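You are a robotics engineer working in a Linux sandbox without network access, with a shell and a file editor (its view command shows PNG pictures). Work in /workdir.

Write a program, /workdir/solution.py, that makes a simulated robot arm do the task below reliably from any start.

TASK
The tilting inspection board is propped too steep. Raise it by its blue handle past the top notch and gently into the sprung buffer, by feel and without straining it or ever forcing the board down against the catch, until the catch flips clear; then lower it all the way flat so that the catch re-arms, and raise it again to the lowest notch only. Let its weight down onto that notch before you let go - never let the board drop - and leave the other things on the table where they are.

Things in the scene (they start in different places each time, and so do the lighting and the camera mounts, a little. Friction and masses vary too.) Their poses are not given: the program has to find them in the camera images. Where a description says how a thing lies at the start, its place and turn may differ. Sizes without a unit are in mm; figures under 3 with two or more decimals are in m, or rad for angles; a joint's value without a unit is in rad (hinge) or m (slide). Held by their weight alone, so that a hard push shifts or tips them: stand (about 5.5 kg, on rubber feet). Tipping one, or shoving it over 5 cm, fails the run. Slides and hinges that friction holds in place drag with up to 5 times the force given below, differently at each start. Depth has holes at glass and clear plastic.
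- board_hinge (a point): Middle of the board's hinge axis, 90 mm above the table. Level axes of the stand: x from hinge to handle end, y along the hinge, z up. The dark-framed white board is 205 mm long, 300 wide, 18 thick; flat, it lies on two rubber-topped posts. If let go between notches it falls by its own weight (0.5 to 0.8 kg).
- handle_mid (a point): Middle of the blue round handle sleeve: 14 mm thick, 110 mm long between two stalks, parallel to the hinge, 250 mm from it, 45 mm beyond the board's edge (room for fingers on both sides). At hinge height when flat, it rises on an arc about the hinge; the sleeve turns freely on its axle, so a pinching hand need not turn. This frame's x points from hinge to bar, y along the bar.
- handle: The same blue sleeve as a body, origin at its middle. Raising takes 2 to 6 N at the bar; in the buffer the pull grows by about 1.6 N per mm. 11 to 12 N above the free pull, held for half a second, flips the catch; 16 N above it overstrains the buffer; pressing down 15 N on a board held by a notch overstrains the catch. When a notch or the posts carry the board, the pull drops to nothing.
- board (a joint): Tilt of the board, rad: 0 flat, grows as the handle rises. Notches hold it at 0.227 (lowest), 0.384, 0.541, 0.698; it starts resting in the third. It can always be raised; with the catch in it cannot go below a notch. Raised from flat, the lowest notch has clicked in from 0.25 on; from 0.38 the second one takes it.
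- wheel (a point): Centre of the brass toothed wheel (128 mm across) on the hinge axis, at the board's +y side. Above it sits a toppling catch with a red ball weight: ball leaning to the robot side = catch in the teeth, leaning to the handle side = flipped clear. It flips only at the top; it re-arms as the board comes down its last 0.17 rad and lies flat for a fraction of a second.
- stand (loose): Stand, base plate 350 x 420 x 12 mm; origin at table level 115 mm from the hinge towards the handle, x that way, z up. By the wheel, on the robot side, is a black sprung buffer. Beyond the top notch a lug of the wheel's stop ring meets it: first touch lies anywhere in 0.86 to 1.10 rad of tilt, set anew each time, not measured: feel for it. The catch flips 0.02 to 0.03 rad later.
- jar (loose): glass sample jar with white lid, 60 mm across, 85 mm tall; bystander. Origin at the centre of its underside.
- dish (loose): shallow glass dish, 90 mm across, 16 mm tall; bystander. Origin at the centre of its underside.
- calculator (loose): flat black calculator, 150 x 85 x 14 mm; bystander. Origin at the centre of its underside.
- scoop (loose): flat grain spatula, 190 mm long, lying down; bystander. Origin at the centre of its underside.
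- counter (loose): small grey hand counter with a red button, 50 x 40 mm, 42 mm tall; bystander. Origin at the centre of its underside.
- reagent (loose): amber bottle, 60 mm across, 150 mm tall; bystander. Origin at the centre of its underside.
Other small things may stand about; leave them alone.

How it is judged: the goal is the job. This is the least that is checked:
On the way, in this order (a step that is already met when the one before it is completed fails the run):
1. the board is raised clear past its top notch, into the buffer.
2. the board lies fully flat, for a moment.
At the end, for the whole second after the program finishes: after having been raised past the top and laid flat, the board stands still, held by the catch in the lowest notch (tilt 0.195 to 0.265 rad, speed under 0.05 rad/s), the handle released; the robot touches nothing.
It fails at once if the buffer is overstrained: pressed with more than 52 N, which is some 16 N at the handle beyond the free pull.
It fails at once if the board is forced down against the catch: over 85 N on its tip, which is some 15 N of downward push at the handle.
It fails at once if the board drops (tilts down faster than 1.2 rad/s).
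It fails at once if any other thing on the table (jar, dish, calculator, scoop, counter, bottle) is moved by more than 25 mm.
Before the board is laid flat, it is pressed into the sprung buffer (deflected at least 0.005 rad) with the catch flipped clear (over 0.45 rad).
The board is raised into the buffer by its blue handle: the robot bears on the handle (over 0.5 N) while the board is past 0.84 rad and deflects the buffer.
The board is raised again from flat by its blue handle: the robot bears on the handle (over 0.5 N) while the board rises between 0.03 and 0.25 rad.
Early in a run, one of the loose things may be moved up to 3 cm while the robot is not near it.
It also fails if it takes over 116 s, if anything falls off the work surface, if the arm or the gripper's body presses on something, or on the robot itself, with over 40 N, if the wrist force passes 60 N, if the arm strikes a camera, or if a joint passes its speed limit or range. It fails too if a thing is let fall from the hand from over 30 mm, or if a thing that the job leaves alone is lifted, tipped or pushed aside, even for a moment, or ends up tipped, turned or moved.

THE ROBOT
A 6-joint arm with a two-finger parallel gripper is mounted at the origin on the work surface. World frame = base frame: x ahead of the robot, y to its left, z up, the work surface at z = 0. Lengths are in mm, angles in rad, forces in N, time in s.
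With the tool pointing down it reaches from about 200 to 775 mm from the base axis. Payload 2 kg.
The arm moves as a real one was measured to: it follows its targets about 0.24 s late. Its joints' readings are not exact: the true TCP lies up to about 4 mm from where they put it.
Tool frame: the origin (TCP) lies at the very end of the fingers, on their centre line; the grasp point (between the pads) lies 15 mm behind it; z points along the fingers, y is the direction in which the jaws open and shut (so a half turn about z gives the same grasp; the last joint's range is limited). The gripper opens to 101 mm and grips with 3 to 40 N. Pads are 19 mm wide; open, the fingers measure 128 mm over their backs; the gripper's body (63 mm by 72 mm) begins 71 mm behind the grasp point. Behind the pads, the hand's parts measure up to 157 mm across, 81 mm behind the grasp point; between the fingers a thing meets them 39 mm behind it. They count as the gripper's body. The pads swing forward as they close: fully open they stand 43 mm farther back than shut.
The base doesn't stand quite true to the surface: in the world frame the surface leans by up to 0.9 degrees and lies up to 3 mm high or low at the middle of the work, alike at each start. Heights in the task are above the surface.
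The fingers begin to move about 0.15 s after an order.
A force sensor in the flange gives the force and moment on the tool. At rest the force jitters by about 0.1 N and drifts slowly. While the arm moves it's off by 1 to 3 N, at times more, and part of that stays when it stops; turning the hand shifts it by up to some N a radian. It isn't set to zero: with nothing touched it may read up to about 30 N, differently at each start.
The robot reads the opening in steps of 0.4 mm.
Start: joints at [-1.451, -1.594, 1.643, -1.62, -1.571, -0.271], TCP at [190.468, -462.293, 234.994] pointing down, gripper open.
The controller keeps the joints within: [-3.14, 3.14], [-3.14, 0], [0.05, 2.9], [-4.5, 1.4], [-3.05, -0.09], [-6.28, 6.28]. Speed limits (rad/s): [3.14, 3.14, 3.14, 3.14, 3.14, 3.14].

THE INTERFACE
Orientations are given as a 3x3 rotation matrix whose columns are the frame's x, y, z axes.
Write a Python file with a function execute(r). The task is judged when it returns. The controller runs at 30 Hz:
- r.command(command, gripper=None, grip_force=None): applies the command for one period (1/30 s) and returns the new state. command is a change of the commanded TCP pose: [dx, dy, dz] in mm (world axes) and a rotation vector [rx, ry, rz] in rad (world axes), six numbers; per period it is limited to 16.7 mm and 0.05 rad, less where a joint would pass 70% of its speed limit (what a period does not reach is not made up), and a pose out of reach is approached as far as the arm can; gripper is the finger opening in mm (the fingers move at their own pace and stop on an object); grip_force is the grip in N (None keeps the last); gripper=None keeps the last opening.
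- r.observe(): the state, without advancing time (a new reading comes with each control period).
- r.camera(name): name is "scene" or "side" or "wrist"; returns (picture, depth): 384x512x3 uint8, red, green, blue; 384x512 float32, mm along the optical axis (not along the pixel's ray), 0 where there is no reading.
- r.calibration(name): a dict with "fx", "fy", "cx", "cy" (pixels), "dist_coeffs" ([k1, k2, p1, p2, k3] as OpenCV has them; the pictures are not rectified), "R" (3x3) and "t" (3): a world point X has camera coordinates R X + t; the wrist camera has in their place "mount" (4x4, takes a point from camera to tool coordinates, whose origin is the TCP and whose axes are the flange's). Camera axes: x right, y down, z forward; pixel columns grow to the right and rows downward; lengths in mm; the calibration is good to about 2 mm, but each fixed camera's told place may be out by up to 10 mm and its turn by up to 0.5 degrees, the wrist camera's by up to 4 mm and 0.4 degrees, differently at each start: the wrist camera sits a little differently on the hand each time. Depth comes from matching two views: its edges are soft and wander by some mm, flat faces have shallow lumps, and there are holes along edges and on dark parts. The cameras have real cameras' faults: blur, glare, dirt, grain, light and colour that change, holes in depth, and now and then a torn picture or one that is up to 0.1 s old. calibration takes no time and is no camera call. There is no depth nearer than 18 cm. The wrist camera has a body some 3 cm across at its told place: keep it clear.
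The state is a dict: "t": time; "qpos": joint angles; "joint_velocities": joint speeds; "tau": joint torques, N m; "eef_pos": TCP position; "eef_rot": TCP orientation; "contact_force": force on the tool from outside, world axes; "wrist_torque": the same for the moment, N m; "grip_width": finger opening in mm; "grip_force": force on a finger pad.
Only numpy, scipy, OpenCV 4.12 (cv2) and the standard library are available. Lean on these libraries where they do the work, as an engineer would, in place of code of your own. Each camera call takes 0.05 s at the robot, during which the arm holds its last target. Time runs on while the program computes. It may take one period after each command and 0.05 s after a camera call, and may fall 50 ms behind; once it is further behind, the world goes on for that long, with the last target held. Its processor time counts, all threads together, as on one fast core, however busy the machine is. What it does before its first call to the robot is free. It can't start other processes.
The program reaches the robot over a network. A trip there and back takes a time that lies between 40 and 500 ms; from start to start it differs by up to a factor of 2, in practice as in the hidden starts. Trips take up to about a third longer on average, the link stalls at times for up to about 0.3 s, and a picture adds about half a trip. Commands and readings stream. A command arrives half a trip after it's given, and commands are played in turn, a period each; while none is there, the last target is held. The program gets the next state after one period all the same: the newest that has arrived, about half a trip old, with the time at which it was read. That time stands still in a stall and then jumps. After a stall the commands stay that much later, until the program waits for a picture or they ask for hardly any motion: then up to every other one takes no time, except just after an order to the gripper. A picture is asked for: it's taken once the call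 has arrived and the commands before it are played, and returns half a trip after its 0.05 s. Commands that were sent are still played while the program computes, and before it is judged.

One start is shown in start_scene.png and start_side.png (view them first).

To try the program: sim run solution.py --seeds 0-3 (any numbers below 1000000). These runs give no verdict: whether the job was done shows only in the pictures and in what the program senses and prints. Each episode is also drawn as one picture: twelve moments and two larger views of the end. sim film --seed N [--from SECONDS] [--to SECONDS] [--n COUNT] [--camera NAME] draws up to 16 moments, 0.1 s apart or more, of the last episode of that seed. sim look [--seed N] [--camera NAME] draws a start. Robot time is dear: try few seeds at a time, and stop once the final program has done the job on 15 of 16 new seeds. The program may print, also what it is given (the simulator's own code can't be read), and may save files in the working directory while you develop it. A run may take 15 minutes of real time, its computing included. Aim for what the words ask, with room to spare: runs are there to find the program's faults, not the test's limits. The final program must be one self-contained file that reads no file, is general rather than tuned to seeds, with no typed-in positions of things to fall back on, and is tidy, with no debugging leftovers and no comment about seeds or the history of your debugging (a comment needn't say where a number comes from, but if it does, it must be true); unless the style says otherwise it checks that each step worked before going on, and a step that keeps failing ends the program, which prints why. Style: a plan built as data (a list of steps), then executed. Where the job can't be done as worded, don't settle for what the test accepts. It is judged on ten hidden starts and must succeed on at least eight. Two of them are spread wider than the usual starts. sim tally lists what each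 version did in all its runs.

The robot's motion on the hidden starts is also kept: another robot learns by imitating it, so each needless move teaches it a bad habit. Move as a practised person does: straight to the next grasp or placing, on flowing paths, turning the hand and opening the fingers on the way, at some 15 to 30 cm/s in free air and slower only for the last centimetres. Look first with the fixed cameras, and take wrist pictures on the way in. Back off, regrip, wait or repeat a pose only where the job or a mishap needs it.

View /workdir/start_scene.png

View /workdir/start_side.png

```bash
cd /workdir; ls -la; sim --help; sim run --help; sim look --help; sim film --help; nproc; python3 -c "import cv2,scipy,numpy;print(cv2.__version__,scipy.__version__,numpy.__version__)"; python3 -c "import matplotlib"
```

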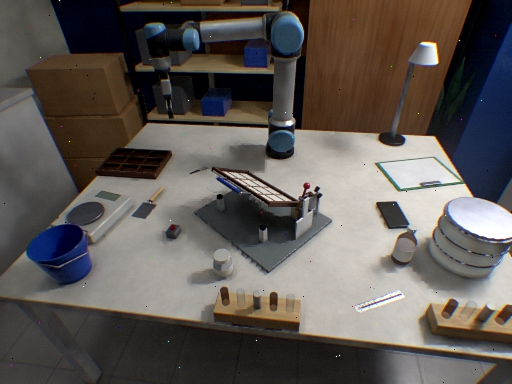

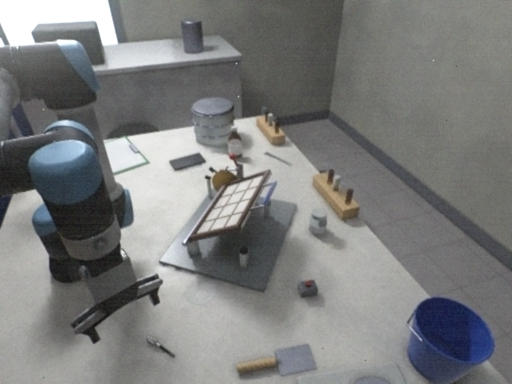

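```text
total 560
drwxr-xr-x  3 agent agent   4096 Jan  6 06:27 .
drwxr-xr-x 23 root  root    4096 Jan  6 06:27 ..
drwxr-xr-x  2 agent agent   4096 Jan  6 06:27 pics
-rw-r--r--  1 agent agent 288243 Jan  1  1970 start_scene.png
-rw-r--r--  1 agent agent 266646 Jan  1  1970 start_side.png
usage: sim [-h] {run,look,film,tally} ...

positional arguments:
  {run,look,film,tally}

options:
  -h, --help            show this help message and exit
usage: sim run [-h] [--seeds SEEDS] [--film] program

positional arguments:
  program

options:
  -h, --help     show this help message and exit
  --seeds SEEDS
  --film
usage: sim look [-h] [--seed SEED] [--camera CAMERA]

options:
  -h, --help       show this help message and exit
  --seed SEED
  --camera CAMERA
usage: sim film [-h] [--seed SEED] [--from START] [--to STOP] [--n N]
                [--camera CAMERA]

options:
  -h, --help       show this help message and exit
  --seed SEED
  --from START
  --to STOP
  --n N
  --camera CAMERA
4
4.12.0 1.16.1 2.3.5
Traceback (most recent call last):
  File "<string>", line 1, in <module>
    import matplotlib
ModuleNotFoundError: No module named 'matplotlib'
```

```bash
cd /workdir; for s in 0 1 2 3 4 5; do sim look --seed $s; done; sim look --seed 0 --camera wrist; ls -la pics; sim tally
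```

```text
picture: /workdir/pics/look_1.png
picture: /workdir/pics/look_2.png
picture: /workdir/pics/look_3.png
picture: /workdir/pics/look_4.png
picture: /workdir/pics/look_5.png
picture: /workdir/pics/look_6.png
picture: /workdir/pics/look_7.png
total 2084
drwxr-xr-x 2 agent agent   4096 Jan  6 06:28 .
drwxr-xr-x 3 agent agent   4096 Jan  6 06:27 ..
-rw-r--r-- 1 agent agent 380086 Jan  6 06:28 look_1.png
-rw-r--r-- 1 agent agent 271647 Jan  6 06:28 look_2.png
-rw-r--r-- 1 agent agent 274735 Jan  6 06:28 look_3.png
-rw-r--r-- 1 agent agent 277584 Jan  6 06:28 look_4.png
-rw-r--r-- 1 agent agent 277996 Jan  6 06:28 look_5.png
-rw-r--r-- 1 agent agent 385951 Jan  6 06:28 look_6.png
-rw-r--r-- 1 agent agent 244440 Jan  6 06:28 look_7.png
no runs yet
```

```bash
cd /workdir; python3 -c "
import cv2,numpy as np
ims=[cv2.imread(f'pics/look_{i}.png') for i in range(1,8)]
print([i.shape for i in ims])
cv2.imwrite('m.png',np.vstack([np.hstack(ims[:3]),np.hstack(ims[3:6])]))"
```

View /workdir/m.png

View /workdir/pics/look_7.png

```text
[(384, 512, 3), (384, 512, 3), (384, 512, 3), (384, 512, 3), (384, 512, 3), (384, 512, 3), (384, 512, 3)]
```

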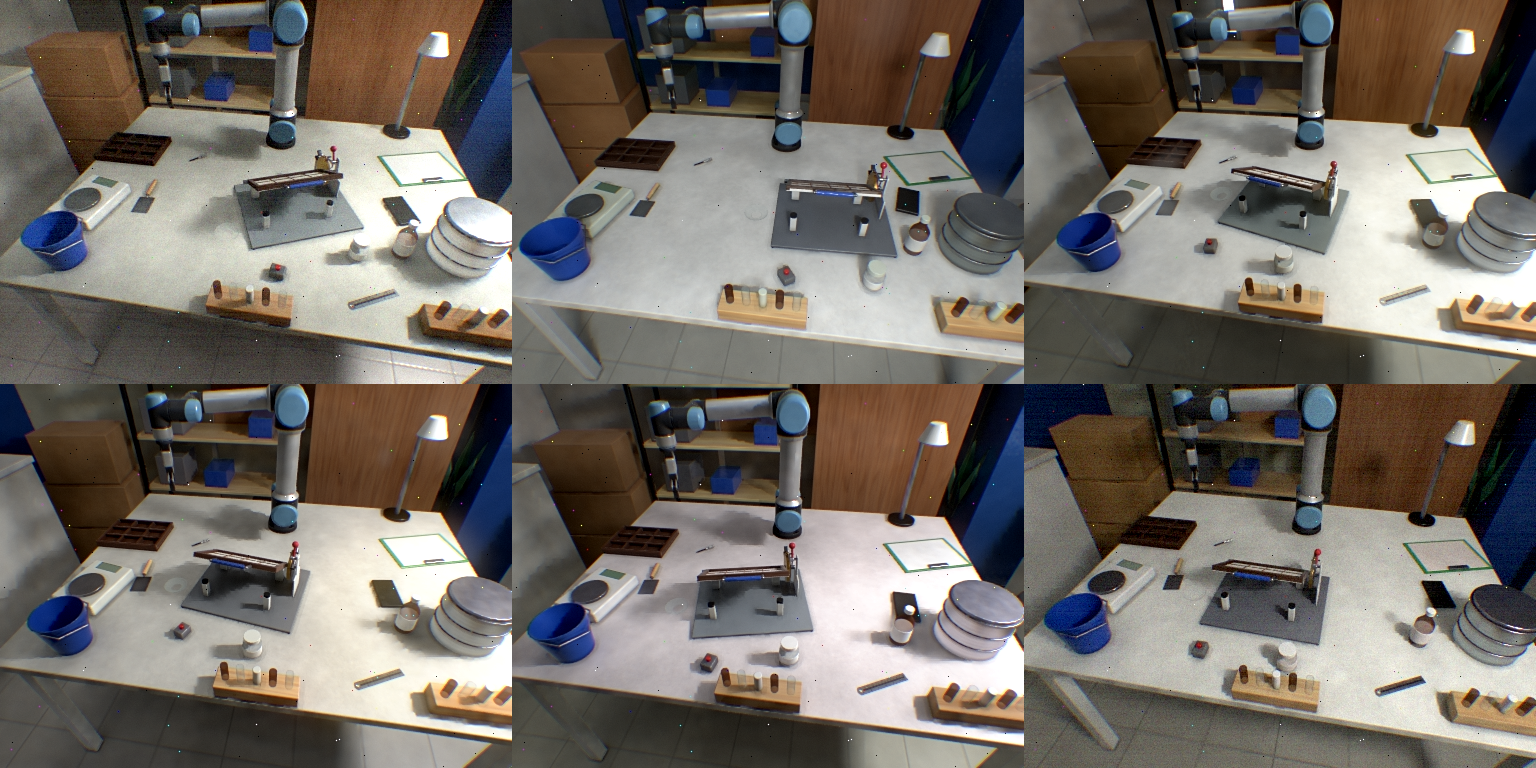

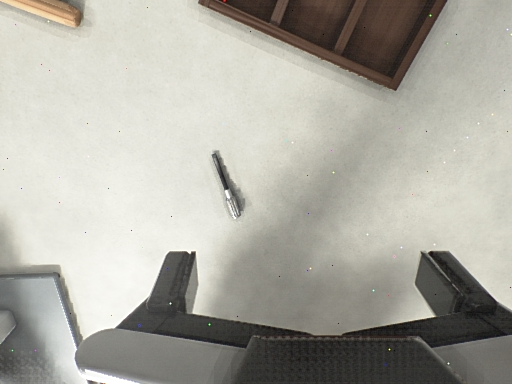

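```bash
cd /workdir; mkdir -p data; cat > grab.py <<'E'
import numpy as np, pickle, glob
def execute(r):
    d={'s':r.observe()}
    for n in ('scene','side','wrist'):
        d[n]=(r.camera(n),r.calibration(n)); print(n,r.observe()['t'])
    k=len(glob.glob('/workdir/data/g*.pkl'))
    if k==0: print(d['s'],[d[n][1] for n in ('scene','side','wrist')])
    pickle.dump(d,open('/workdir/data/g%02d_%d.pkl'%(k,int(d['scene'][0][0].sum())%1000),'wb'))
E
time sim run grab.py --seeds 0-5; ls data
```

```text
seed 0: ran (2.49 s)
  peaks (forces smoothed over 0.04 s; joint_speed as a share of its limit): {'wrist_N': 0.02, 'joint_speed': 0.0}
  printed:
    scene 0.2833
    side 0.6833
    wrist 1.075
    {'t': 0.0, 'qpos': array([-1.451316, -1.593912,  1.643424, -1.6203  , -1.5708  , -0.271332]), 'joint_velocities': array([ 9.51368345e-05, -1.74701562e-04, -7.92114211e-04, -7.51834697e-04,
           -7.22427289e-04, -3.05133498e-04]), 'tau': array([ 6.88452706e-02, -2.17452716e+01, -2.24941579e+01, -2.39115751e+00,
           -5.05416814e-03,  2.39991724e-03]), 'eef_pos': array([ 190.45952691, -462.28726932,  234.98785124]), 'eef_rot': array([[ 3.80939618e-01, -9.24599917e-01, -4.63954054e-06],
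           [-9.24599917e-01, -3.80939618e-01,  7.82959849e-06],
           [-9.00663092e-06,  1.30711454e-06, -1.00000000e+00]]), 'contact_force': array([  3.67688149,   6.34508712, -10.58197135]), 'wrist_torque': array([ 0.20648807, -0.02379503,  0.05803493]), 'grip_force': 0.0, 'grip_width': 100.89} [{'fx': 313.704, 'fy': 313.30400000000003, 'cx': 260.084, 'cy': 197.78, 'dist_coeffs': array([-0.04974,  0.06047,  0.00043,  0.00074, -0.02034]), 'R': array([[-1.59169412e-01,  9.87250835e-01,  9.41513967e-04],
           [ 6.52289726e-01,  1.05881110e-01, -7.50538010e-01],
           [-7.41068966e-01, -1.18848554e-01, -6.60826611e-01]]), 't': array([  97.28702674, -275.95414379, 1604.65996586])}, {'fx': 340.576, 'fy': 340.576, 'cx': 255.5, 'cy': 191.5, 'dist_coeffs': array([-0.05,  0.06,  0.  ,  0.  ,  0.  ]), 'R': array([[ 0.94300133, -0.33261611,  0.01072446],
           [-0.18887821, -0.56146597, -0.80565563],
           [ 0.27399546,  0.75770871, -0.59228709]]), 't': array([-580.29758713,  222.61033049, 1073.70570438])}, {'fx': 337.7066666666667, 'fy': 337.7066666666667, 'cx': 253.15333333333334, 'cy': 191.60666666666665, 'dist_coeffs': array([0.043, 0.   , 0.   , 0.   , 0.   ]), 'mount': array([[-1.33980997e-03, -9.10296457e-01, -4.13954787e-01,
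             9.43265379e+01],
           [ 9.99999038e-01, -1.36835552e-03, -2.27559871e-04,
            -2.24642870e+01],
           [-3.59290373e-04, -4.13954693e-01,  9.10297414e-01,
            -1.73588705e+02],
           [ 0.00000000e+00,  0.00000000e+00,  0.00000000e+00,
             1.00000000e+00]])}]
seed 1: ran (2.19 s)
  peaks (forces smoothed over 0.04 s; joint_speed as a share of its limit): {'wrist_N': 0.02, 'joint_speed': 0.0}
  printed:
    scene 0.2167
    side 0.5083
    wrist 0.8083
seed 2: ran (2.04 s)
  peaks (forces smoothed over 0.04 s; joint_speed as a share of its limit): {'wrist_N': 0.02, 'joint_speed': 0.0}
  printed:
    scene 0.1833
    side 0.425
    wrist 0.675
    {'t': 0.0, 'qpos': array([-1.45128 , -1.593888,  1.643412, -1.6203  , -1.570812, -0.271284]), 'joint_velocities': array([-0.00042304, -0.00026159,  0.00024734, -0.00025857,  0.00019159,
           -0.00077194]), 'tau': array([ 6.88667794e-02, -2.17584005e+01, -2.24943919e+01, -2.39127687e+00,
           -4.51088890e-03, -4.30787546e-03]), 'eef_pos': array([ 190.47290663, -462.28680957,  234.98218874]), 'eef_rot': array([[ 3.80928523e-01, -9.24604489e-01, -1.79850034e-05],
           [-9.24604488e-01, -3.80928523e-01,  1.83130445e-05],
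           [-2.37833240e-05,  9.65305390e-06, -1.00000000e+00]]), 'contact_force': array([-0.28136478, -2.07799127, -9.2181346 ]), 'wrist_torque': array([ 0.05561446, -0.13734446,  0.03000554]), 'grip_force': 0.0, 'grip_width': 100.89} [{'fx': 313.704, 'fy': 313.30400000000003, 'cx': 260.084, 'cy': 197.78, 'dist_coeffs': array([-0.04974,  0.06047,  0.00043,  0.00074, -0.02034]), 'R': array([[-0.16377236,  0.98623312, -0.02286596],
           [ 0.64896889,  0.09025172, -0.75544292],
           [-0.74297914, -0.13855996, -0.65481535]]), 't': array([ 117.542205  , -291.56170464, 1607.43934863])}, {'fx': 340.576, 'fy': 340.576, 'cx': 255.5, 'cy': 191.5, 'dist_coeffs': array([-0.05,  0.06,  0.  ,  0.  ,  0.  ]), 'R': array([[ 0.93603939, -0.35135581,  0.01947723],
           [-0.20250071, -0.5830916 , -0.78676404],
           [ 0.28779113,  0.73249798, -0.6169465 ]]), 't': array([-592.52872247,  232.68865105, 1076.40766494])}, {'fx': 337.7066666666667, 'fy': 337.7066666666667, 'cx': 253.15333333333334, 'cy': 191.60666666666665, 'dist_coeffs': array([0.043, 0.   , 0.   , 0.   , 0.   ]), 'mount': array([[-1.33980997e-03, -9.10296457e-01, -4.13954787e-01,
             9.43286026e+01],
           [ 9.99999038e-01, -1.36835552e-03, -2.27559871e-04,
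            -2.24615168e+01],
           [-3.59290373e-04, -4.13954693e-01,  9.10297414e-01,
            -1.73584065e+02],
           [ 0.00000000e+00,  0.00000000e+00,  0.00000000e+00,
             1.00000000e+00]])}]
seed 3: ran (2.2 s)
  peaks (forces smoothed over 0.04 s; joint_speed as a share of its limit): {'wrist_N': 0.02, 'joint_speed': 0.0}
  printed:
    scene 0.2167
    side 0.5167
    wrist 0.8167
seed 4: ran (2.48 s)
  peaks (forces smoothed over 0.04 s; joint_speed as a share of its limit): {'wrist_N': 0.02, 'joint_speed': 0.0}
  printed:
    scene 0.2833
    side 0.6667
    wrist 1.0667
seed 5: ran (2.58 s)
  peaks (forces smoothed over 0.04 s; joint_speed as a share of its limit): {'wrist_N': 0.02, 'joint_speed': 0.0}
  printed:
    scene 0.3
    side 0.7167
    wrist 1.15
6 run
g00_301.pkl
g00_819.pkl
g02_935.pkl
g03_676.pkl
g04_387.pkl
g05_888.pkl

real	0m13.682s
user	0m0.050s
sys	0m0.004s
```

```bash
cd /workdir; cat > v.py <<'E'
import numpy as np, cv2, pickle, glob
def cloud(depth,c):
    K=np.array([[c['fx'],0,c['cx']],[0,c['fy'],c['cy']],[0,0,1]])
    u,v=np.meshgrid(np.arange(512),np.arange(384))
    n=cv2.undistortPoints(np.stack([u,v],-1).reshape(-1,1,2).astype(np.float32),K,np.array(c['dist_coeffs'])).reshape(384,512,2)
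    P=np.dstack([n,np.ones((384,512))])*depth[...,None]
    return (P-c['t'])@c['R']
if __name__=='__main__':
  rows=[]
  for f in sorted(glob.glob('data/g*.pkl'))[:4]:
    d=pickle.load(open(f,'rb')); row=[]
    for n,(x,y) in (('scene',(170,120)),('side',(140,130))):
        (im,dep),c=d[n]; P=cloud(dep,c)
        z=cv2.applyColorMap(np.clip((P[...,2]+20)/260*255,0,255).astype(np.uint8),cv2.COLORMAP_TURBO); z[dep==0]=0
        for a in (im[...,::-1],z): row.append(cv2.resize(a[y:y+170,x:x+230],None,fx=2,fy=2,interpolation=cv2.INTER_NEAREST))
    rows.append(np.hstack(row))
  cv2.imwrite('m.png',np.vstack(rows))
E
python3 v.py
```

View /workdir/m.png

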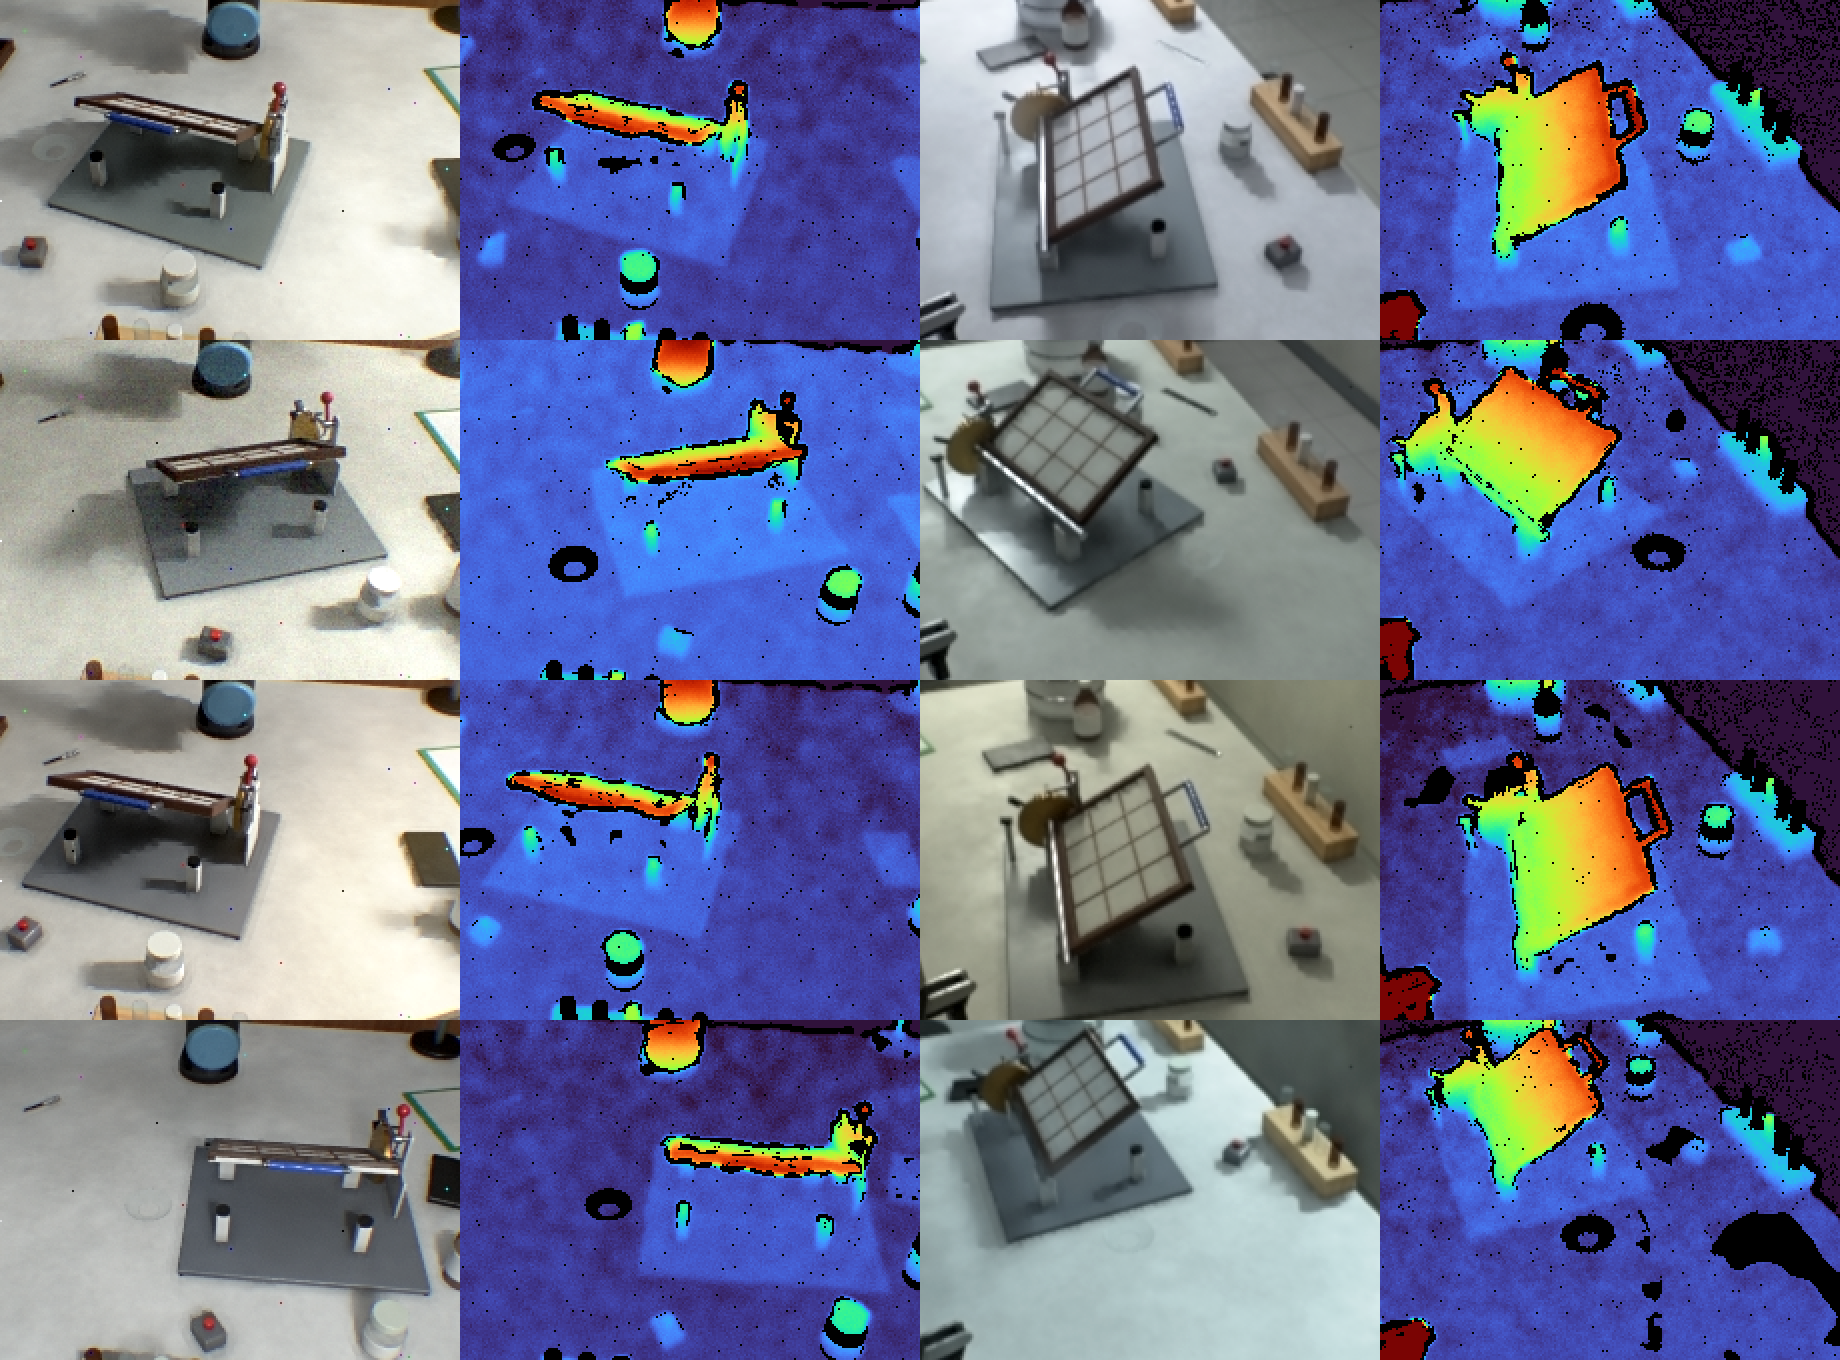

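```bash
cd /workdir; cat > p1.py <<'E'
import numpy as np, cv2, pickle, glob, time
from v import cloud
def fit_plane(p,tols):
    keep=np.ones(len(p),bool)
    for tol in tols:
        c=p[keep].mean(0); n=np.linalg.eigh(np.cov((p[keep]-c).T))[1][:,0]; n*=np.sign(n[2])
        keep=abs((p-c)@n)<tol
    return c,n,keep
def coarse(P,dep):
    ok=(dep>0)&(P[...,0]>100)&(np.hypot(P[...,0],P[...,1])<900)
    c,n,_=fit_plane(P[ok&(abs(P[...,2])<25)][::7],(12,6,4,4))
    H=(P-c)@n
    m=ok&(H>105)&(H<200)
    q=np.c_[P[m][:,:2],H[m]]
    best=(0,)
    for yaw in np.radians(np.arange(-90,91,2)):
        nn=np.array([-np.sin(.541)*np.cos(yaw),-np.sin(.541)*np.sin(yaw),np.cos(.541)])
        d=q[::2]@nn; h=np.convolve(np.bincount(((d+1000)/3).astype(int)),np.ones(3),'same')
        if h.max()>best[0]: best=(h.max(),yaw,nn,h.argmax()*3+1.5-1000)
    _,yaw,nn,d=best
    mm=np.zeros(m.shape,np.uint8); mm[m]=abs(q@nn-d)<7
    mm=cv2.morphologyEx(mm,cv2.MORPH_OPEN,np.ones((3,3)))
    k,lab,st,_=cv2.connectedComponentsWithStats(mm); b=lab==1+st[1:,4].argmax()
    q=np.c_[P[b][:,:2],H[b]]
    cc,nn,keep=fit_plane(q,(5,4,4))
    yaw=np.arctan2(-nn[1],-nn[0]); ex=np.array([np.cos(yaw),np.sin(yaw),0]); ey=np.array([-ex[1],ex[0],0])
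    up=q[keep&(q[:,2]>140)]
    lo,hi=np.percentile(up@ey,[1,99])
    x=cc@ex-(cc[2]-90-9/np.cos(.541))/np.tan(.541)
    hinge=x*ex+(lo+hi)/2*ey+[0,0,90]
    return hinge,yaw,np.arccos(nn[2]),hi-lo,b.sum(),n,c
if __name__=='__main__':
  np.set_printoptions(precision=3,suppress=True)
  for f in sorted(glob.glob('data/g*.pkl')):
    d=pickle.load(open(f,'rb'))
    (im,dep),c=d['side']; P=cloud(dep,c); t=time.time(); o=coarse(P,dep); print(f,o,time.time()-t)
    hm=o[0]+250*np.array([np.cos(.541)*np.cos(o[1]),np.cos(.541)*np.sin(o[1]),np.sin(.541)])
    (im,dep),c=d['scene']; P=cloud(dep,c); i=im.astype(float)
    m=(i[...,2]>1.4*i[...,0]+10)&(i[...,2]>1.2*i[...,1])&(np.linalg.norm(P-hm,axis=2)<90)
    print('   ',hm,P[m].mean(0),m.sum(), np.hypot(*(o[0][:2]+250*np.array([np.cos(o[1]),np.sin(o[1])]))))
E
python3 p1.py
```

```text
data/g00_301.pkl (array([445.712, -26.388,  90.   ]), np.float64(-0.22677550348528097), np.float64(0.5490042710135428), np.float64(264.40715004182977), np.int64(2486), array([-0.012,  0.003,  1.   ]), array([ 452.726, -201.585,    2.252])) 0.05263113975524902
    [654.523 -74.57  218.748] [620.504 -74.846 209.868] 96 694.241841765939
data/g00_819.pkl (array([418.276,  68.212,  90.   ]), np.float64(0.4078553833187996), np.float64(0.5333848365587187), np.float64(271.1664975548188), np.int64(2563), array([0.004, 0.002, 1.   ]), array([ 461.746, -241.048,    2.052])) 0.02493143081665039
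    [614.997 153.212 218.748] [587.991 146.695 226.002] 97 669.0434826739819
data/g02_935.pkl (array([435.224, -94.087,  90.   ]), np.float64(-0.16968662836471984), np.float64(0.5464148641576152), np.float64(282.60083229469194), np.int64(2980), array([-0.007,  0.016,  1.   ]), array([ 457.349, -214.113,   -1.073])) 0.022492408752441406
    [ 646.445 -130.276  218.748] [ 620.296 -119.667  213.019] 116 695.128321997703
data/g03_676.pkl (array([445.619, 184.864,  90.   ]), np.float64(0.03803170105350841), np.float64(0.5473770113478069), np.float64(288.73795974791085), np.int64(1880), array([-0.001,  0.007,  1.   ]), array([ 449.111, -223.125,    0.141])) 0.02106642723083496
    [659.763 193.012 218.748] [634.502 206.33  205.166] 134 722.090143253097
data/g04_387.pkl (array([ 469.614, -109.377,   90.   ]), np.float64(0.23190387261356363), np.float64(0.5435237106581645), np.float64(267.0050459390555), np.int64(3378), array([-0.001,  0.002,  1.   ]), array([ 431.18 , -236.613,    1.68 ])) 0.021788835525512695
    [678.175 -60.124 218.748] [656.903 -72.964 222.34 ] 129 714.809192932478
data/g05_888.pkl (array([ 479.114, -100.492,   90.   ]), np.float64(-0.03360726468853714), np.float64(0.5233759349986369), np.float64(276.42862724024116), np.int64(3316), array([-0.007,  0.004,  1.   ]), array([ 426.19 , -193.478,    9.917])) 0.021877527236938477
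    [ 693.292 -107.692  218.748] [678.089 -97.998 219.524] 119 737.0609890702481
```

```bash
cd /workdir; cat > hover.py <<'E'
import numpy as np, cv2, pickle, time
from scipy.spatial.transform import Rotation as Rot
E
sed -n '2,7p' v.py >> hover.py; sed -n '3,33p' p1.py | sed '/^if __name/,$d' >> hover.py; cat >> hover.py <<'E'
def execute(r):
    s=r.observe(); d={'log':[]}
    d['side']=(r.camera('side'),r.calibration('side')); d['scene']=(r.camera('scene'),r.calibration('scene'))
    (im,dep),c=d['side']; hinge,yaw,*_=coarse(cloud(dep,c),dep)
    ex=np.array([np.cos(yaw),np.sin(yaw),0]); ez=np.array([0,0,1.]); ey=np.cross(ez,ex)
    hm=hinge+250*(np.cos(.541)*ex+np.sin(.541)*ez)
    z=np.sin(.2)*ex-np.cos(.2)*ez; R1=np.c_[-ey,np.cross(z,-ey),z]
    p0=s['eef_pos']; R0=s['eef_rot']; p1=hm-65*z; pc=(p0+p1)/2; pc[2]=p1[2]+30
    w=Rot.from_matrix(R1@R0.T).as_rotvec(); N=110; pp=p0; up=0
    for i in range(1,N+1):
        u=i/N; u=u*u*(3-2*u); p=(1-u)**2*p0+2*u*(1-u)*pc+u*u*p1
        s=r.command(np.r_[p-pp,w*(u-up)],gripper=40); pp=p; up=u; d['log'].append((p,s))
    d['w']=[]
    for k in range(2):
        pic=r.camera('wrist'); d['w'].append((pic,r.calibration('wrist'),r.observe()))
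        for i in range(10): s=r.command(np.zeros(6)); d['log'].append((p,s))
    d['hm']=hm; d['yaw']=yaw; d['R1']=R1
    pickle.dump(d,open('/workdir/data/h_%d.pkl'%hm[1],'wb'))
E
sim run hover.py --seeds 0-2; ls data
```

```text
seed 0: ran (7.42 s, 0.06 s of it while the program computed)
  peaks (forces smoothed over 0.04 s; joint_speed as a share of its limit): {'wrist_N': 0.33, 'joint_speed': 0.22}
seed 1: ran (6.93 s)
  peaks (forces smoothed over 0.04 s; joint_speed as a share of its limit): {'wrist_N': 0.36, 'joint_speed': 0.3}
seed 2: ran (6.71 s)
  peaks (forces smoothed over 0.04 s; joint_speed as a share of its limit): {'wrist_N': 0.29, 'joint_speed': 0.24}
seed 0 drawn, picture: /workdir/pics/film_9_0.png
seed 1 drawn, picture: /workdir/pics/film_9_1.png
seed 2 drawn, picture: /workdir/pics/film_9_2.png
3 run
g00_301.pkl
g00_819.pkl
g02_935.pkl
g03_676.pkl
g04_387.pkl
g05_888.pkl
h_-91.pkl
h_145.pkl
h_198.pkl
```

```bash
cd /workdir; cat > v2.py <<'E'
import numpy as np, cv2, pickle, glob
from v import cloud
np.set_printoptions(precision=2,suppress=True,linewidth=200)
rows=[]
for f in sorted(glob.glob('data/h_*.pkl')):
    d=pickle.load(open(f,'rb')); row=[]
    for (im,dep),c,s in d['w']:
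        T=np.eye(4);T[:3,:3]=s['eef_rot'];T[:3,3]=s['eef_pos'];W=np.linalg.inv(T@c['mount']); c=dict(c,R=W[:3,:3],t=W[:3,3])
        P=cloud(dep,c)
        z=cv2.applyColorMap(np.clip((P[...,2]-100)/160*255,0,255).astype(np.uint8),cv2.COLORMAP_TURBO); z[dep==0]=0
        row.append(im[...,::-1])
        print(s['t'],s['eef_pos']-d['log'][-1][0],s['qpos'])
    row.append(z); rows.append(np.hstack(row))
for p,s in d['log'][::4]: print(round(s['t'],2),p,s['eef_pos']-p,s['contact_force'],s['grip_width'])
cv2.imwrite('m.png',np.vstack(rows))
E
python3 v2.py
```

View /workdir/m.png

View /workdir/pics/film_9_0.png

```text
4.35 [-2.83 -2.39  0.33] [-0.36 -1.4   1.38 -1.75 -1.55  1.46]
4.9333 [-0.03 -0.04  0.02] [-0.36 -1.4   1.38 -1.75 -1.55  1.47]
4.8083 [-1.87 -2.8   0.25] [-0.04 -1.46  1.45 -1.74 -1.49  1.13]
5.5583 [ 0. -0. -0.] [-0.04 -1.46  1.44 -1.74 -1.49  1.14]
4.4833 [-2.5  -3.72  0.33] [ 0.1  -1.32  1.28 -1.73 -1.58  1.63]
5.125 [-0.01 -0.02  0.  ] [ 0.1  -1.31  1.27 -1.73 -1.58  1.64]
0.54 [ 190.59 -462.13  235.03] [-0.13 -0.16 -0.04] [ 0.87 -6.31 -2.81] 100.89
0.68 [ 193.23 -458.33  235.92] [-2.77 -3.97 -0.91] [ 0.49 -6.53 -2.84] 100.89
0.81 [ 199.18 -449.76  237.89] [ -8.64 -12.44  -2.9 ] [ 0.65 -6.61 -2.61] 100.89
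0.94 [ 208.17 -436.82  240.81] [-16.62 -23.89  -5.51] [ 0.09 -5.51 -2.73] 93.10199999999999
1.07 [ 219.94 -419.87  244.5 ] [-25.03 -36.06  -8.06] [ 0.18 -6.43 -2.7 ] 78.588
1.21 [ 234.22 -399.3   248.79] [-33.07 -47.7  -10.37] [ 0.58 -6.69 -3.37] 58.763999999999996
1.34 [ 250.75 -375.5   253.5 ] [-40.41 -58.53 -12.08] [ 1.03 -7.41 -2.09] 40.001999999999995
1.48 [ 269.27 -348.84  258.44] [-46.96 -68.28 -13.31] [ 1.29 -6.05 -2.23] 40.001999999999995
1.61 [ 289.51 -319.71  263.44] [-52.71 -76.96 -14.03] [-0.45 -4.84 -4.06] 40.001999999999995
1.74 [ 311.2  -288.48  268.33] [-58.16 -85.19 -14.38] [-1.   -6.98 -3.46] 40.001999999999995
1.88 [ 334.08 -255.53  272.97] [-62.84 -92.37 -14.27] [ 0.56 -6.05 -1.18] 40.001999999999995
2.01 [ 357.89 -221.26  277.23] [-66.46 -98.12 -13.68] [ 0.26 -7.07 -3.47] 40.001999999999995
2.14 [ 382.35 -186.03  281.01] [ -69.21 -102.6   -12.66] [-0.34 -4.88 -3.39] 40.001999999999995
2.27 [ 407.22 -150.22  284.21] [ -71.21 -105.87  -11.35] [ 1.   -6.65 -1.39] 40.001999999999995
2.41 [ 432.22 -114.23  286.8 ] [ -72.46 -108.02   -9.78] [-0.53 -7.25 -1.99] 40.001999999999995
2.54 [457.08 -78.43 288.74] [ -72.99 -109.05   -8.02] [-0.74 -6.26 -2.33] 40.001999999999995
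2.67 [481.55 -43.2  290.03] [ -72.79 -108.92   -6.09] [ 0.16 -7.14 -1.48] 40.001999999999995
2.81 [505.36  -8.93 290.7 ] [ -71.87 -107.63   -4.14] [-0.96 -7.74 -0.92] 40.001999999999995
2.94 [528.24  24.02 290.8 ] [ -70.13 -105.11   -2.22] [-2.21 -7.43 -1.78] 40.001999999999995
3.08 [549.93  55.25 290.4 ] [ -67.61 -101.39   -0.4 ] [-1.78 -8.01 -3.26] 40.001999999999995
3.21 [570.17  84.38 289.59] [-64.31 -96.41   1.19] [ 0.4  -7.86 -4.72] 40.001999999999995
3.34 [588.68 111.04 288.48] [-60.18 -90.16   2.53] [-2.59 -7.5  -3.7 ] 40.001999999999995
3.48 [605.21 134.85 287.2 ] [-55.26 -82.75   3.49] [-0.76 -6.68 -2.38] 40.001999999999995
3.61 [619.5  155.41 285.87] [-49.55 -74.08   4.09] [-1.66 -7.04 -4.36] 40.001999999999995
3.74 [631.27 172.36 284.61] [-43.04 -64.26   4.27] [-0.82 -6.99 -2.65] 40.001999999999995
3.88 [640.26 185.3  283.55] [-35.74 -53.27   4.04] [-2.55 -6.81 -3.48] 40.001999999999995
4.01 [646.21 193.87 282.81] [-27.66 -41.19   3.41] [-2.85 -6.5  -3.58] 40.001999999999995
4.14 [648.85 197.68 282.47] [-18.76 -27.96   2.44] [-1.84 -6.37 -2.04] 40.001999999999995
4.58 [648.97 197.84 282.45] [-1.15 -1.67  0.08] [-2.14 -7.59 -2.32] 40.001999999999995
4.72 [648.97 197.84 282.45] [-0.39 -0.57  0.03] [-2.64 -7.41 -2.63] 40.001999999999995
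5.16 [648.97 197.84 282.45] [-0.02 -0.01  0.  ] [-2.33 -7.76 -2.15] 40.001999999999995
5.29 [648.97 197.84 282.45] [-0.    0.01  0.02] [-2.69 -7.56 -1.94] 40.001999999999995
5.42 [648.97 197.84 282.45] [-0.01 -0.   -0.01] [-2.39 -7.61 -2.14] 40.001999999999995
```

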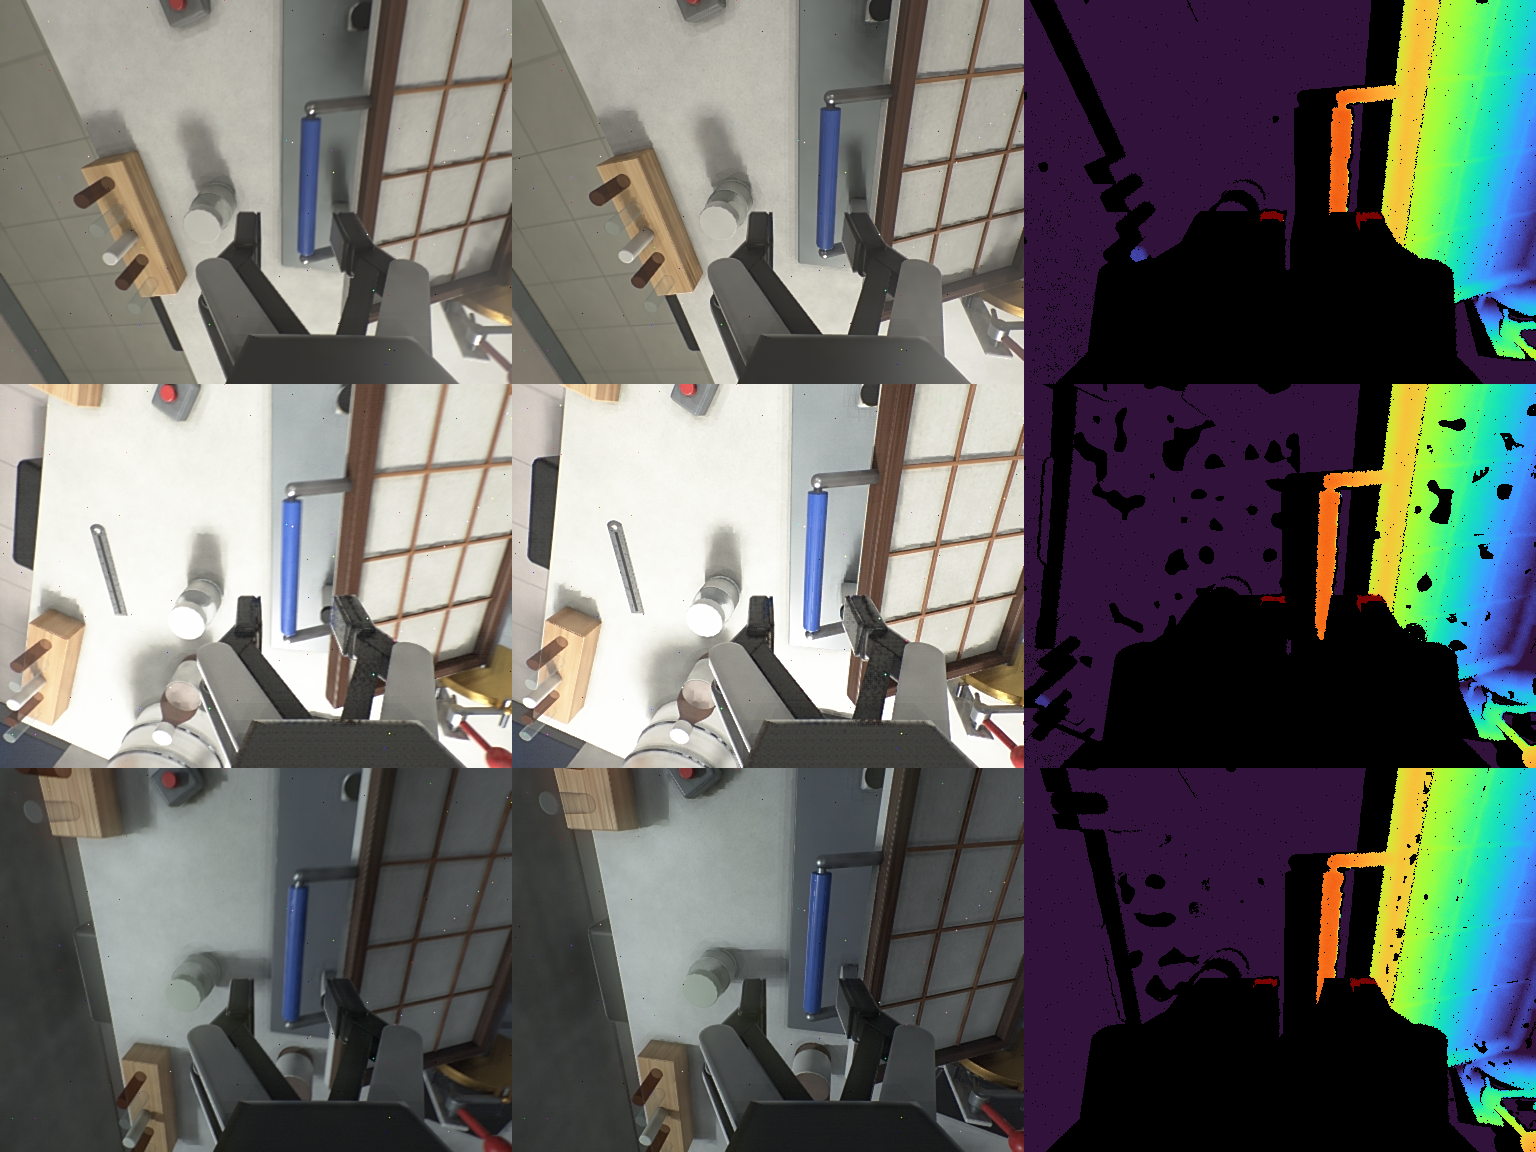

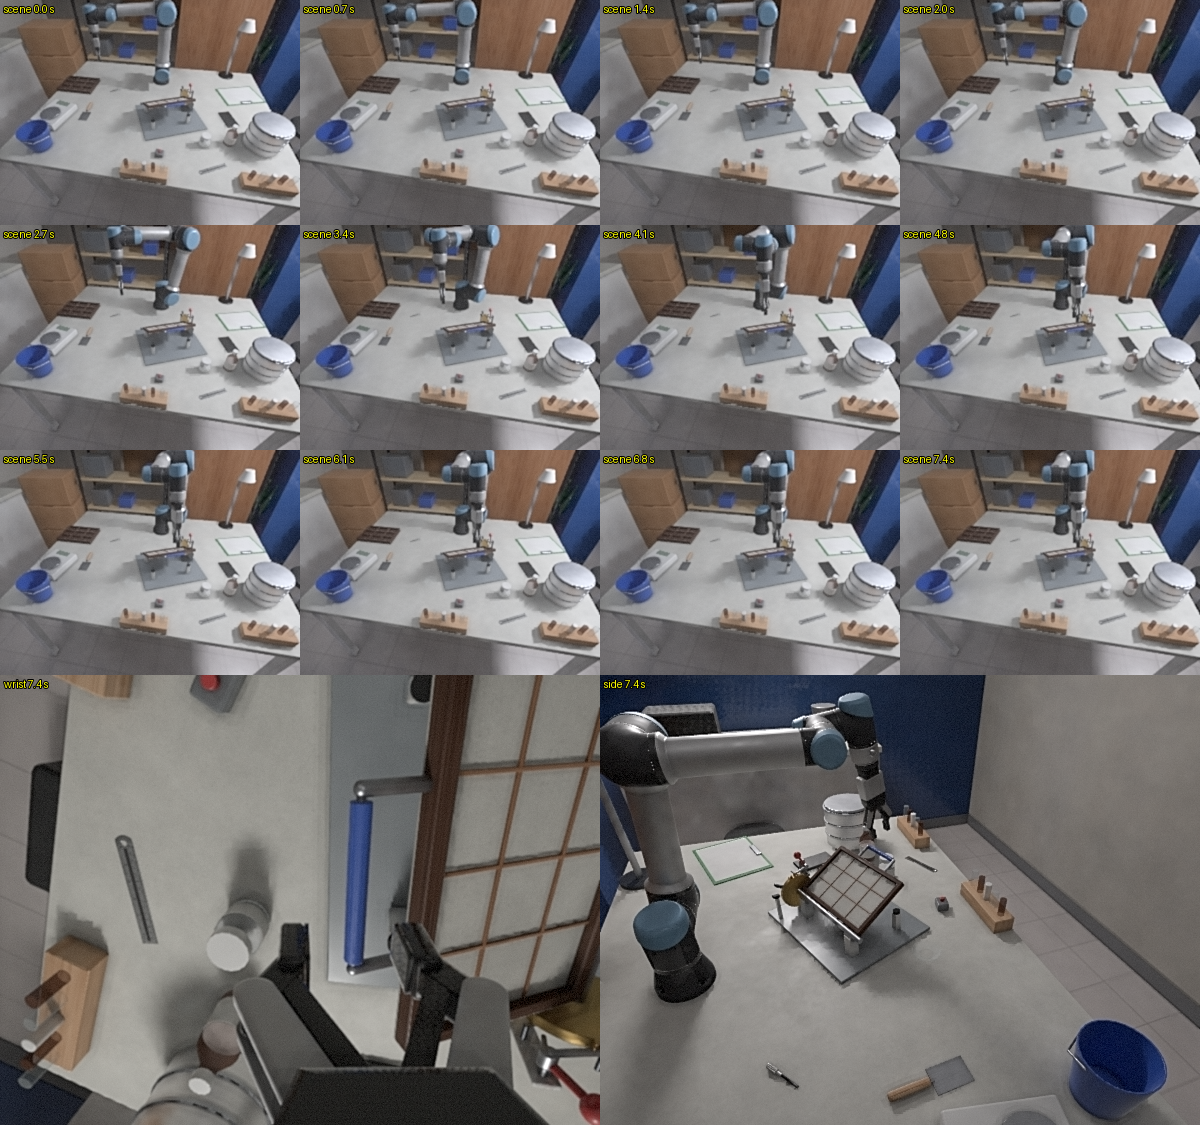

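```bash
cd /workdir; cat > p2.py <<'E'
import numpy as np, cv2, pickle, glob
from v import cloud
from p1 import fit_plane
np.set_printoptions(precision=3,suppress=True,linewidth=200)
for f in sorted(glob.glob('data/h_*.pkl')):
    d=pickle.load(open(f,'rb')); print(f,d['hm'],d['yaw'])
    for (im,dep),c,s in d['w'][1:]:
        T=np.eye(4);T[:3,:3]=s['eef_rot'];T[:3,3]=s['eef_pos'];C=T@c['mount'];W=np.linalg.inv(C); c=dict(c,R=W[:3,:3],t=W[:3,3])
        P=cloud(dep,c); o=C[:3,3]; ray=cloud(np.ones_like(dep),c)-o
        i=cv2.medianBlur(im,3).astype(float)
        m=((i[...,2]-i[...,0])>.3*i[...,2])&(i[...,2]>1.2*i[...,1])&(i[...,2]>35)
        k,lab,st,_=cv2.connectedComponentsWithStats(m.astype(np.uint8)); b=lab==1+st[1:,4].argmax()
        e=cv2.erode(b.astype(np.uint8),np.ones((7,7)))>0
        zs=P[e&(dep>0)][:,2]; z=np.median(zs)-6.3
        q=o+ray[b]*((z-o[2])/ray[b][:,2:])
        vx,vy,x0,y0=cv2.fitLine(q[:,:2].astype(np.float32),cv2.DIST_L2,0,.01,.01).ravel()
        ey=np.array([vx,vy,0])*np.sign(vy); ex=np.array([ey[1],-ey[0],0]); yaw=np.arctan2(ex[1],ex[0])
        lo,hi=np.percentile(q@ey,[.5,99.5]); mid=np.array([x0,y0,z]); mid+=ey*(lo+55-mid@ey)
        print(' handle',mid,yaw,'len',hi-lo,'w',np.ptp(np.percentile(q@ex,[1,99])),'zs',np.percentile(zs,[10,50,90]))
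        rad=np.cos(.541)*ex+[0,0,np.sin(.541)]; nn=np.cross(rad,ey)
        L=(P-mid)@np.c_[rad,ey,nn]
        bm=(dep>0)&(L[...,0]<-75)&(L[...,0]>-220)&(abs(L[...,1])<120)&(abs(L[...,2]-9)<20)
        cc,n,keep=fit_plane(P[bm],(4,2.5,2.5)); print(' board yaw',np.arctan2(-n[1],-n[0]),'tilt',np.arccos(n[2]),'off',(cc-mid)@n,keep.sum())
        tm=(dep>0)&(abs(P[...,2])<20)&(L[...,0]>-150)
        cc,n,keep=fit_plane(P[tm],(6,4,3,3)); print(' table',cc,n,keep.sum(), 'h',(mid-cc)@n)
    from p1 import coarse
    for nme in ('side','scene'):
        (im,dep),c=d[nme];P=cloud(dep,c);ok=(dep>0)&(P[...,0]>100)&(np.hypot(P[...,0],P[...,1])<900)
        cc,n,_=fit_plane(P[ok&(abs(P[...,2])<25)][::7],(12,6,4,4)); print(' ',nme,cc,n)
E
python3 p2.py
```

```text
data/h_-91.pkl [651.798 -91.462 218.748] -0.25226092630110764
 handle [629.352 -80.572 219.887] -0.2178112914882731 len 111.6491167949859 w 12.83619170307577 zs [225.083 226.187 227.248]
 board yaw -0.2318641175305361 tilt 0.5355171800758965 off 0.882239414328049 27070
 table [ 814.449 -158.994    2.524] [0.001 0.011 1.   ] 37229 h 218.10487568893404
  side [ 450.166 -206.272    2.218] [-0.011  0.003  1.   ]
  scene [551.759  66.384  -4.081] [-0.003 -0.     1.   ]
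data/h_145.pkl [615.418 145.224 218.748] 0.401849806623647
 handle [600.082 144.406 218.005] 0.41341157660583644 len 112.03254416027538 w 13.062960716834255 zs [223.152 224.305 225.391]
 board yaw 0.39773031442399365 tilt 0.5383387254911689 off 1.0603889614184214 26597
 table [815.59  273.215   0.632] [-0.01   0.009  1.   ] 42551 h 218.37387647888187
  side [ 463.269 -235.964    1.82 ] [0.003 0.002 1.   ]
  scene [558.753  10.867  10.975] [0.003 0.001 1.   ]
data/h_198.pkl [661.871 198.274 218.748] 0.033748210933353125
 handle [646.097 200.28  218.624] 0.028203919618842475 len 112.73714315935521 w 14.120618556603176 zs [223.653 224.924 226.032]
 board yaw 0.011644524883124655 tilt 0.5371126723277926 off 1.3147715705456486 28434
 table [826.797 203.863   2.566] [-0.006  0.011  1.   ] 31527 h 217.13389934117947
  side [ 467.806 -227.987    0.294] [-0.001  0.007  1.   ]
  scene [550.678 -43.699  -6.373] [-0.004  0.002  1.   ]
```

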